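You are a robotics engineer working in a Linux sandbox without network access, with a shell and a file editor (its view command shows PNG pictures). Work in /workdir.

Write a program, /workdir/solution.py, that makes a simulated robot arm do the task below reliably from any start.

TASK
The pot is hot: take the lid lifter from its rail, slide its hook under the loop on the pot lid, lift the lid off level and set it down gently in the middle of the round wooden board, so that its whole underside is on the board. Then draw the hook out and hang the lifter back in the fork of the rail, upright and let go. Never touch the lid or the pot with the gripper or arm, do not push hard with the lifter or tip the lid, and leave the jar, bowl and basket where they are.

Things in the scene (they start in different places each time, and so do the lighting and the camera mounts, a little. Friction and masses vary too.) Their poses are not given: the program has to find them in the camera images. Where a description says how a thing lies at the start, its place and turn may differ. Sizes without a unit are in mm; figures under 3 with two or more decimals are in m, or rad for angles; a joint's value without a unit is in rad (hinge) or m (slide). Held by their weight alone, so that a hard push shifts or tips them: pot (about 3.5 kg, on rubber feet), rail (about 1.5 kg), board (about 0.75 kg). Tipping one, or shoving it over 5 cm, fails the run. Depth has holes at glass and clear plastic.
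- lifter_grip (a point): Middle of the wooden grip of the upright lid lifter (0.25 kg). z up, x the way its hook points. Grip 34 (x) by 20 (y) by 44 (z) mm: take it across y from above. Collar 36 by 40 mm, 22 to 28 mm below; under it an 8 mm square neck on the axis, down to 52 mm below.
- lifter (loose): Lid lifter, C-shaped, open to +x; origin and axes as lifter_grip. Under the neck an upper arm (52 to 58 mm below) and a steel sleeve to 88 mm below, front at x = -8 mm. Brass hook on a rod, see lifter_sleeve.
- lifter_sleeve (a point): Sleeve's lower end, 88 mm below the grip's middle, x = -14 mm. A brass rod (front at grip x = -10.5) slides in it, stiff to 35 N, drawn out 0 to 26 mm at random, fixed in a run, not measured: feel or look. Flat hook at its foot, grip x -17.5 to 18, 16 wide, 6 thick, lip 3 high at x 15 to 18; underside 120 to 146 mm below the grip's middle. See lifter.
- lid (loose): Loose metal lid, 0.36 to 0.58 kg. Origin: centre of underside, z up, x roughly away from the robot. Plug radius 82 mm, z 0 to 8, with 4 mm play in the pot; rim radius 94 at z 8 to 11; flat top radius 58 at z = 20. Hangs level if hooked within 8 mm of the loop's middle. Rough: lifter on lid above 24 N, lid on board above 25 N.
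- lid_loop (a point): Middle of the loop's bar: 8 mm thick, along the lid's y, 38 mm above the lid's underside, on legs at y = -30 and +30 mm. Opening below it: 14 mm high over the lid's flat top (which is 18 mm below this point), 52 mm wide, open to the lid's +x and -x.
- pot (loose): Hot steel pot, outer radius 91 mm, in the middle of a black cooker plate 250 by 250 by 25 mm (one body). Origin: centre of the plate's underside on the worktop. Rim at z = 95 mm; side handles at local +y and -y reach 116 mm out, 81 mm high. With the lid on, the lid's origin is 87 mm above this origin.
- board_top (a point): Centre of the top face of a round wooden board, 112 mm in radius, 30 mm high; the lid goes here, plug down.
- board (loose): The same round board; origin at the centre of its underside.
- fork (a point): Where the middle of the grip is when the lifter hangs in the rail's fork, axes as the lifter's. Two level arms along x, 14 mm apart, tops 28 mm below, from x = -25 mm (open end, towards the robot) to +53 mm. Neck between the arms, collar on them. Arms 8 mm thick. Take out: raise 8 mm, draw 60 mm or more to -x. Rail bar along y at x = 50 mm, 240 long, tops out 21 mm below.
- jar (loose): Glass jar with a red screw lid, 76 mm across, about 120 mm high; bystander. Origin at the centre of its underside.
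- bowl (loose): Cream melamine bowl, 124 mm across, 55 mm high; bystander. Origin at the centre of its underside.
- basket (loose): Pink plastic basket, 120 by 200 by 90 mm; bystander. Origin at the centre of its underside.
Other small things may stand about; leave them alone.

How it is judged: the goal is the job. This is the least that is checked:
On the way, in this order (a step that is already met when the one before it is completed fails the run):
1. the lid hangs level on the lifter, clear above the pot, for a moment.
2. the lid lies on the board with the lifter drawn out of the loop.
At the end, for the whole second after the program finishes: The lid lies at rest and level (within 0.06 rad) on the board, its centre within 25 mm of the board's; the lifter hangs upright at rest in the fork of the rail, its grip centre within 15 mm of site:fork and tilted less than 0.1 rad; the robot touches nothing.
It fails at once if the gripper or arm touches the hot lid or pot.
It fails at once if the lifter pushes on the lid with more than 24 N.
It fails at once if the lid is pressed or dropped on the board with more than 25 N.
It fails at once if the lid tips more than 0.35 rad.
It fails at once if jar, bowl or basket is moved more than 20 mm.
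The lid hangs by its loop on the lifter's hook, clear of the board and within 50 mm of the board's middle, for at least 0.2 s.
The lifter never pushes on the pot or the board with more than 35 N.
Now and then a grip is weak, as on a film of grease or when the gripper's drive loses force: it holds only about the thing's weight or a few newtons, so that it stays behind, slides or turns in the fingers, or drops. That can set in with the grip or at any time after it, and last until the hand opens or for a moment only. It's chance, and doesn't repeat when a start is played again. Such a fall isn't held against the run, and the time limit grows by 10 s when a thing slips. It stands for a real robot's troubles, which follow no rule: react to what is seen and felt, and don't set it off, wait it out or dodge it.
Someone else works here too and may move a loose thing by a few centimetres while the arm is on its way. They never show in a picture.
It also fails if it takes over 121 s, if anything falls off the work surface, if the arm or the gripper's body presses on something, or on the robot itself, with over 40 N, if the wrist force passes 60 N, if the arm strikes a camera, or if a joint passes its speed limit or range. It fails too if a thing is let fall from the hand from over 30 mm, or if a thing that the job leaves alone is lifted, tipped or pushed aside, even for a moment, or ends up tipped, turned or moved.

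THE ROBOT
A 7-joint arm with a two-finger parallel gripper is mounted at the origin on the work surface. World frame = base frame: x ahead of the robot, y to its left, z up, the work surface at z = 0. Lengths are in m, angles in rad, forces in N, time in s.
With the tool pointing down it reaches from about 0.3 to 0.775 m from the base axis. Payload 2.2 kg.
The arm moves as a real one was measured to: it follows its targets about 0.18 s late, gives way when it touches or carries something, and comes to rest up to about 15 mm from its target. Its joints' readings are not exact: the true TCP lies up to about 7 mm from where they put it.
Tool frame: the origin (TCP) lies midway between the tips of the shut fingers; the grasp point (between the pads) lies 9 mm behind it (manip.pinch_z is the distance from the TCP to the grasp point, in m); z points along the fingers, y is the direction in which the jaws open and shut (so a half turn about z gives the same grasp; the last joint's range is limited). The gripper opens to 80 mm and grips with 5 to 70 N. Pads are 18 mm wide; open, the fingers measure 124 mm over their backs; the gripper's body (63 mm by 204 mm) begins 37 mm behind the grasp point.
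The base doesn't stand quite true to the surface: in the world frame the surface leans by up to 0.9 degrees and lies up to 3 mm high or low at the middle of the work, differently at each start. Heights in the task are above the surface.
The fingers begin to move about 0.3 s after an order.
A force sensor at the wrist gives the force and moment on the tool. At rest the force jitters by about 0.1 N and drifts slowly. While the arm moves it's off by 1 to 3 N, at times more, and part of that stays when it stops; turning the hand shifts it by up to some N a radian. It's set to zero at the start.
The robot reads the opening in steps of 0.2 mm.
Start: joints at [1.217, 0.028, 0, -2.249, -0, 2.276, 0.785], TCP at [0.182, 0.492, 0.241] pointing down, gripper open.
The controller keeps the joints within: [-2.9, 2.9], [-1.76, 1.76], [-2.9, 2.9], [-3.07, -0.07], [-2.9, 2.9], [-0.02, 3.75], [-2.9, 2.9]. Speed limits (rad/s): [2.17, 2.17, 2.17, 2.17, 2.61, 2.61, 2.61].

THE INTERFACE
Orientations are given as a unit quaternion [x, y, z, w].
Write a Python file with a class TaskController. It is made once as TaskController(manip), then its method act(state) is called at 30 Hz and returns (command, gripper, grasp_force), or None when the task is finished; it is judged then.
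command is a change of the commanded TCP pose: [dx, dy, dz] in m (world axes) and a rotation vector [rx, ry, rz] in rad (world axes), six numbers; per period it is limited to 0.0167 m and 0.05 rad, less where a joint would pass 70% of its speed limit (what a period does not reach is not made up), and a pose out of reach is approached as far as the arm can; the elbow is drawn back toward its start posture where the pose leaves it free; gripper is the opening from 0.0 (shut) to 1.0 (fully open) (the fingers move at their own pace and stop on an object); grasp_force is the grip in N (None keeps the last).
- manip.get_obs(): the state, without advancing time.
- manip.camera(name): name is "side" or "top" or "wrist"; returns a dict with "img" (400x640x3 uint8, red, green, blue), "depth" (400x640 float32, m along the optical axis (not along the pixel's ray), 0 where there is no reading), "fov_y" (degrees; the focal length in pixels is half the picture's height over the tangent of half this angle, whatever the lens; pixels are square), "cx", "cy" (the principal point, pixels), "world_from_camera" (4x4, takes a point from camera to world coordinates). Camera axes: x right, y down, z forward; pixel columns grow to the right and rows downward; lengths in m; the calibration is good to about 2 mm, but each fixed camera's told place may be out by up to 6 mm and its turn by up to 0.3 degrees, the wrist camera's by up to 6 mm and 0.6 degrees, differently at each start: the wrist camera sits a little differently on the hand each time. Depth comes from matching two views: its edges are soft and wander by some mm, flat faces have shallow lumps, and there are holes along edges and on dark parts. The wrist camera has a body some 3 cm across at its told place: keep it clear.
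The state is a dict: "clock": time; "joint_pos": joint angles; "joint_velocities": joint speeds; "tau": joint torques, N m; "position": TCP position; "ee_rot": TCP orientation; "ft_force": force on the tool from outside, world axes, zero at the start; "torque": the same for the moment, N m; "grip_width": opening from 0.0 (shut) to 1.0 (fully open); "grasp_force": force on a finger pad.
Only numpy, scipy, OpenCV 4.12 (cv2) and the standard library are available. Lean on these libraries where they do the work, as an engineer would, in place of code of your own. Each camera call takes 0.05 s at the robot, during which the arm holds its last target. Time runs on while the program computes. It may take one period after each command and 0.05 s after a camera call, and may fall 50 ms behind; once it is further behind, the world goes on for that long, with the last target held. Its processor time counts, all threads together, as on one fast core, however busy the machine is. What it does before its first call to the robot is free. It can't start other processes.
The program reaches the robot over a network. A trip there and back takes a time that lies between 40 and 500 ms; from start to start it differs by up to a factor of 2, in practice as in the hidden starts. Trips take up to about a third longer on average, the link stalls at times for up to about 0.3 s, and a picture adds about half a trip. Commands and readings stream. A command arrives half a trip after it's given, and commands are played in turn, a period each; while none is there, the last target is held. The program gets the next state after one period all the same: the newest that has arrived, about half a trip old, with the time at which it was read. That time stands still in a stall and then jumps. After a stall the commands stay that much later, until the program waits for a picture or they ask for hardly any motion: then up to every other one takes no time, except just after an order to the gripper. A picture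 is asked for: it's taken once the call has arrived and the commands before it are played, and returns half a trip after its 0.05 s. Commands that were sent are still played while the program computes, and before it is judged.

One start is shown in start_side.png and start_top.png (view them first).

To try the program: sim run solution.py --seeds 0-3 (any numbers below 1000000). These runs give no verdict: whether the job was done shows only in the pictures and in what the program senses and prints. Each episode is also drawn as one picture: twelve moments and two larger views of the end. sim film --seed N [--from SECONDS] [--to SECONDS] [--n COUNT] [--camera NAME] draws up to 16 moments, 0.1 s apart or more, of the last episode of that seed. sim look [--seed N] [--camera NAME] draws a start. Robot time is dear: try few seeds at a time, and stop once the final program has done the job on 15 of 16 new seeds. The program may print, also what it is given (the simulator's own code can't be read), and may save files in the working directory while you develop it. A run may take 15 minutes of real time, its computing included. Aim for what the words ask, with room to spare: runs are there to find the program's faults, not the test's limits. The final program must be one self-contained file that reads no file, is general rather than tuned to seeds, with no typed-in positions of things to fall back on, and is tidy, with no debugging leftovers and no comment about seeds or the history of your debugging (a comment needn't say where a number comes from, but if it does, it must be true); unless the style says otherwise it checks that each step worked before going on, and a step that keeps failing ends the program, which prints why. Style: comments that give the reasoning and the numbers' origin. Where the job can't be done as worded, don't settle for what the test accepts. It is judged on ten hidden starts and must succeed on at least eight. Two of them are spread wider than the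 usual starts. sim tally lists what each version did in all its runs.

View /workdir/start_side.png

View /workdir/start_top.png

```bash
cd /workdir; ls -la; sim --help; sim run --help; sim film --help; sim look --help; nproc; python3 -V; python3 -c "import matplotlib; print(matplotlib.__version__)"
```

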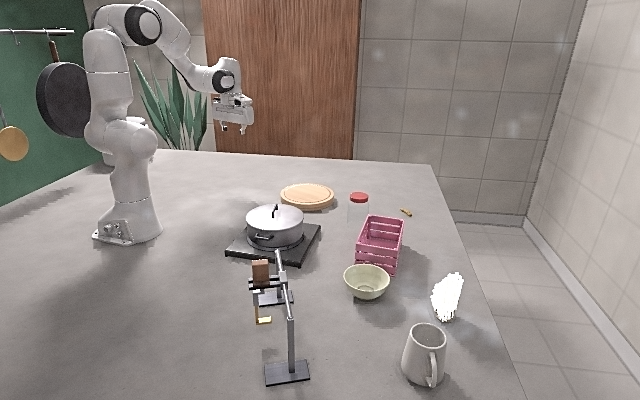

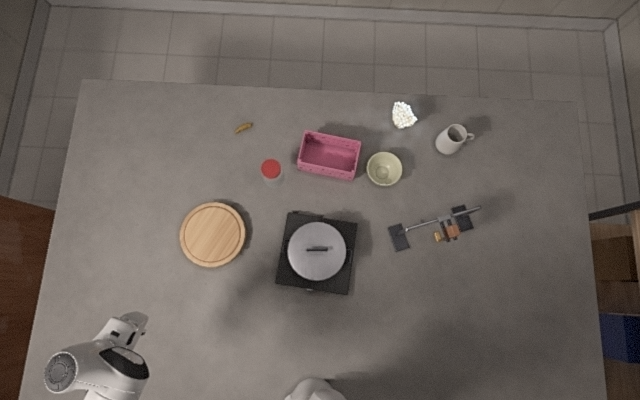

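```text
total 680
drwxr-xr-x  3 agent agent   4096 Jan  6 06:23 .
drwxr-xr-x 23 root  root    4096 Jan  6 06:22 ..
drwxr-xr-x  2 agent agent   4096 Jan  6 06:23 pics
-rw-r--r--  1 agent agent 358671 Jan  1  1970 start_side.png
-rw-r--r--  1 agent agent 323115 Jan  1  1970 start_top.png
usage: sim [-h] {run,look,film,tally} ...

positional arguments:
  {run,look,film,tally}

options:
  -h, --help            show this help message and exit
usage: sim run [-h] [--seeds SEEDS] [--film] program

positional arguments:
  program

options:
  -h, --help     show this help message and exit
  --seeds SEEDS
  --film
usage: sim film [-h] [--seed SEED] [--from START] [--to STOP] [--n N]
                [--camera CAMERA]

options:
  -h, --help       show this help message and exit
  --seed SEED
  --from START
  --to STOP
  --n N
  --camera CAMERA
usage: sim look [-h] [--seed SEED] [--camera CAMERA]

options:
  -h, --help       show this help message and exit
  --seed SEED
  --camera CAMERA
4
Python 3.13.15
Traceback (most recent call last):
  File "<string>", line 1, in <module>
    import matplotlib; print(matplotlib.__version__)
    ^^^^^^^^^^^^^^^^^
ModuleNotFoundError: No module named 'matplotlib'
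```

```bash
cd /workdir; for s in 1 2 3 4 5 6; do sim look --seed $s --camera top; done; sim look --seed 1 --camera wrist; ls pics; python3 -c "import cv2,scipy,numpy;print(cv2.__version__,scipy.__version__,numpy.__version__)"
```

```text
picture: /workdir/pics/look_1.png
picture: /workdir/pics/look_2.png
picture: /workdir/pics/look_3.png
picture: /workdir/pics/look_4.png
picture: /workdir/pics/look_5.png
picture: /workdir/pics/look_6.png
picture: /workdir/pics/look_7.png
look_1.png
look_2.png
look_3.png
look_4.png
look_5.png
look_6.png
look_7.png
4.12.0 1.16.1 2.3.5
```

```bash
cd /workdir; python3 -c "
import cv2,numpy as np
I=[cv2.imread(f'pics/look_{i}.png') for i in range(1,7)]
print(I[0].shape)
cv2.imwrite('m.png',np.vstack([np.hstack(I[i:i+2]) for i in (0,2,4)]))"
```

View /workdir/m.png

View /workdir/pics/look_7.png

```text
(400, 640, 3)
```

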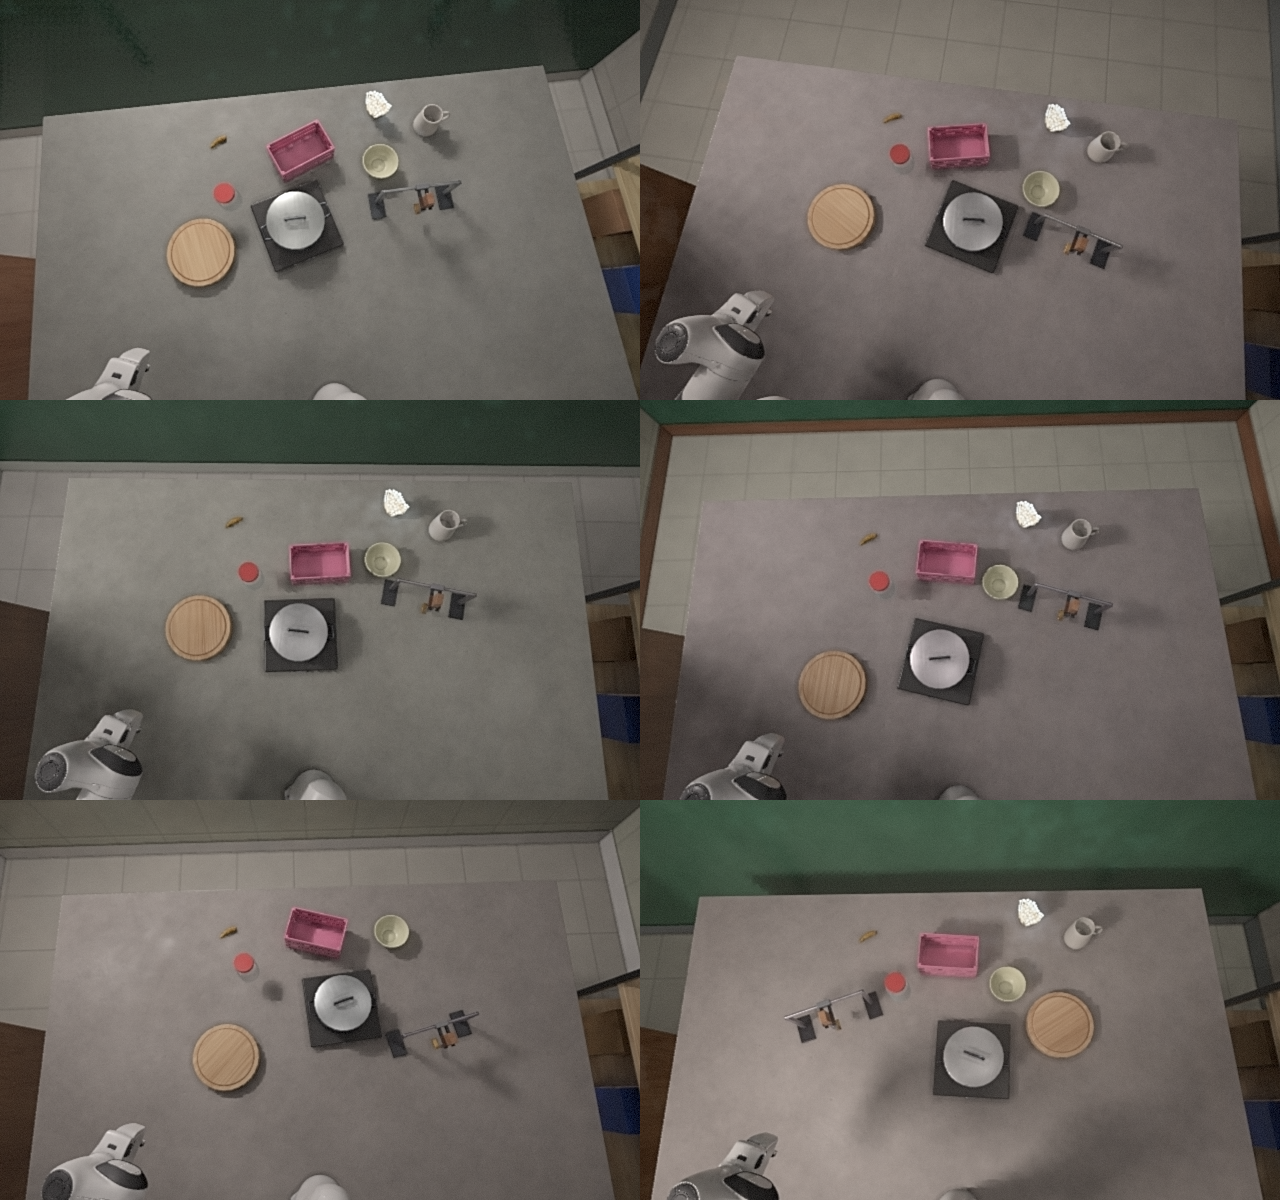

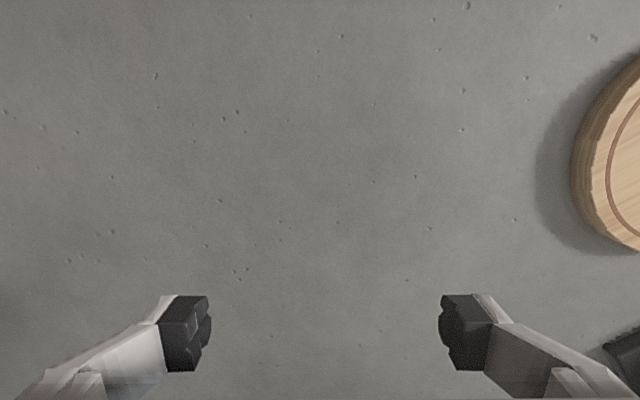

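```bash
cd /workdir; mkdir -p d; cat > probe0.py <<'E'
import pickle,time,numpy as np,os
class TaskController:
    def __init__(s,m): s.m=m
    def act(s,st):
        d={'st':st}
        for c in ('top','side','wrist'):
            d[c]=s.m.camera(c); print(c,s.m.get_obs()['clock'])
        print(st, s.m.pinch_z,[a for a in dir(s.m) if a[0]!='_'])
        n=len([f for f in os.listdir('/workdir/d') if f.startswith('p0')])
        pickle.dump(d,open(f'/workdir/d/p0_{n}.pkl','wb'))
        for c in ('top','side','wrist'): print(c,d[c]['fov_y'],d[c]['cx'],d[c]['cy'],d[c]['world_from_camera'].round(4))
        return None
E
time sim run probe0.py --seeds 1-2; sim run probe0.py --seeds 6 | tail -3; ls d
```

```text
seed 1: ran (2.18 s)
  peaks (forces smoothed over 0.04 s; joint_speed as a share of its limit): {'wrist_N': 0.03, 'joint_speed': 0.0}
  printed:
    top 0.2083
    side 0.5
    wrist 0.8
    {'clock': 0.0, 'joint_pos': array([ 1.21690118e+00,  2.66761154e-02,  1.01215497e-04, -2.24793874e+00,
            1.50158918e-06,  2.27617897e+00,  7.85397684e-01]), 'joint_velocities': array([-0.00156237,  0.00032432,  0.00242884,  0.00205407,  0.00141095,
            0.001568  ,  0.00095527]), 'tau': array([ -0.36551202, -28.76745289,  -0.29085286,  20.7718448 ,
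             0.50026499,   2.23094642,   0.22014712]), 'position': array([0.1820235 , 0.49284374, 0.24202175]), 'ee_rot': array([ 8.20505945e-01,  5.71637457e-01,  6.40580860e-04, -4.48629035e-04]), 'ft_force': array([0., 0., 0.]), 'torque': array([ 0.00232116, -0.00531071,  0.00157123]), 'grasp_force': 0.0, 'grip_width': 1.0002484472049689} 0.0088 ['MotionError', 'camera', 'get_obs', 'pinch_z']
    top 57.642761729261615 315.248406074766 207.74862517406038 [[-1.1430e-01 -9.7170e-01  2.0680e-01  3.7310e-01]
     [-9.9340e-01  1.1160e-01 -2.4700e-02  2.4300e-02]
     [ 9.0000e-04 -2.0820e-01 -9.7810e-01  1.2389e+00]
     [ 0.0000e+00  0.0000e+00  0.0000e+00  1.0000e+00]]
    side 56.543895023314576 318.4649140136259 206.52640750928177 [[ 0.9881  0.0469 -0.1464  0.7628]
     [ 0.1525 -0.4202  0.8945 -1.0264]
     [-0.0196 -0.9062 -0.4224  0.6236]
     [ 0.      0.      0.      1.    ]]
    wrist 65.983945455763 323.6497552479914 204.12011835750732 [[ 9.374e-01 -3.310e-01 -1.080e-01  2.009e-01]
     [-3.481e-01 -8.912e-01 -2.907e-01  5.572e-01]
     [-1.000e-04  3.101e-01 -9.507e-01  3.340e-01]
     [ 0.000e+00  0.000e+00  0.000e+00  1.000e+00]]
seed 2: ran (2.23 s)
  peaks (forces smoothed over 0.04 s; joint_speed as a share of its limit): {'wrist_N': 0.05, 'joint_speed': 0.0}
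  printed:
    top 0.225
    side 0.5333
    wrist 0.8417
    {'clock': 0.0, 'joint_pos': array([ 1.21690883e+00,  2.66675066e-02,  9.69458262e-05, -2.24793685e+00,
           -4.84941802e-06,  2.27618259e+00,  7.85401634e-01]), 'joint_velocities': array([ 0.00118629,  0.00135837,  0.00089736, -0.00179425,  0.00063635,
            0.00038739,  0.00019013]), 'tau': array([-5.00157830e-02, -2.91380438e+01, -1.48883314e-02,  2.05821110e+01,
            4.77195787e-01,  2.19545760e+00,  1.96741815e-01]), 'position': array([0.18202331, 0.49284631, 0.24202741]), 'ee_rot': array([ 8.20504925e-01,  5.71638911e-01,  6.47790584e-04, -4.50637023e-04]), 'ft_force': array([0., 0., 0.]), 'torque': array([ 0.00058458,  0.00304978, -0.00166102]), 'grasp_force': 0.0, 'grip_width': 1.0002484472049689} 0.0088 ['MotionError', 'camera', 'get_obs', 'pinch_z']
    top 57.642761729261615 315.248406074766 207.74862517406038 [[ 0.1398 -0.9662  0.2165  0.3522]
     [-0.9901 -0.1341  0.0407 -0.0183]
     [-0.0103 -0.22   -0.9754  1.2359]
     [ 0.      0.      0.      1.    ]]
    side 56.543895023314576 318.4649140136259 206.52640750928177 [[ 0.9899  0.0829 -0.1151  0.7384]
     [ 0.139  -0.405   0.9037 -1.0225]
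     [ 0.0283 -0.9105 -0.4125  0.622 ]
     [ 0.      0.      0.      1.    ]]
    wrist 65.983945455763 323.6497552479914 204.12011835750732 [[ 9.374e-01 -3.310e-01 -1.080e-01  2.009e-01]
     [-3.481e-01 -8.912e-01 -2.907e-01  5.572e-01]
     [-1.000e-04  3.101e-01 -9.507e-01  3.340e-01]
     [ 0.000e+00  0.000e+00  0.000e+00  1.000e+00]]
2 run
     [-1.000e-04  3.101e-01 -9.507e-01  3.340e-01]
     [ 0.000e+00  0.000e+00  0.000e+00  1.000e+00]]
1 run
p0_0.pkl
p0_1.pkl
p0_2.pkl

real	0m13.037s
user	0m0.077s
sys	0m0.017s
```

```bash
cd /workdir; cat > u.py <<'E'
import pickle,numpy as np,cv2
from scipy.spatial.transform import Rotation as R
np.set_printoptions(precision=4,suppress=True,linewidth=150)
def load(f): return pickle.load(open(f,'rb'))
def cloud(c):
    f=200/np.tan(np.radians(c['fov_y'])/2); v,u=np.mgrid[:400,:640]; d=c['depth']
    P=np.stack([(u-c['cx'])/f*d,(v-c['cy'])/f*d,d],-1); T=c['world_from_camera']
    return P@T[:3,:3].T+T[:3,3]
def hz(c,lo=-.01,hi=.25):
    z=cloud(c)[...,2]; o=cv2.applyColorMap(np.clip((z-lo)/(hi-lo)*255,0,255).astype(np.uint8),cv2.COLORMAP_TURBO); o[c['depth']==0]=0; return o
def bgr(c): return np.ascontiguousarray(c['img'][...,::-1])
E
python3 -c "
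from u import *
d=load('d/p0_0.pkl')
a=np.vstack([bgr(d['top'])[100:300,150:490],hz(d['top'])[100:300,150:490]]);b=np.vstack([bgr(d['side'])[170:370,150:490],hz(d['side'])[170:370,150:490]])
cv2.imwrite('m.png',cv2.resize(np.hstack([a,b]),None,fx=2.5,fy=2.5,interpolation=cv2.INTER_NEAREST))
cv2.imwrite('m2.png',np.hstack([bgr(d['wrist']),hz(d['wrist'],-.01,.3)]))
s=d['st'];Rt=R.from_quat(s['ee_rot']).as_matrix();T=d['wrist']['world_from_camera']
print(Rt);print(Rt.T@T[:3,:3],Rt.T@(T[:3,3]-s['position']));print(d['wrist']['depth'][d['wrist']['depth']>0].min())
"
```

View /workdir/m.png

View /workdir/m2.png

```text
[[ 0.3465  0.9381  0.0005]
 [ 0.9381 -0.3465  0.0015]
 [ 0.0016 -0.     -1.    ]]
[[-0.0018 -0.9502 -0.3116]
 [ 1.     -0.0017 -0.0006]
 [ 0.0001 -0.3116  0.9502]] [ 0.0671 -0.0046 -0.0919]
0.05666117
```

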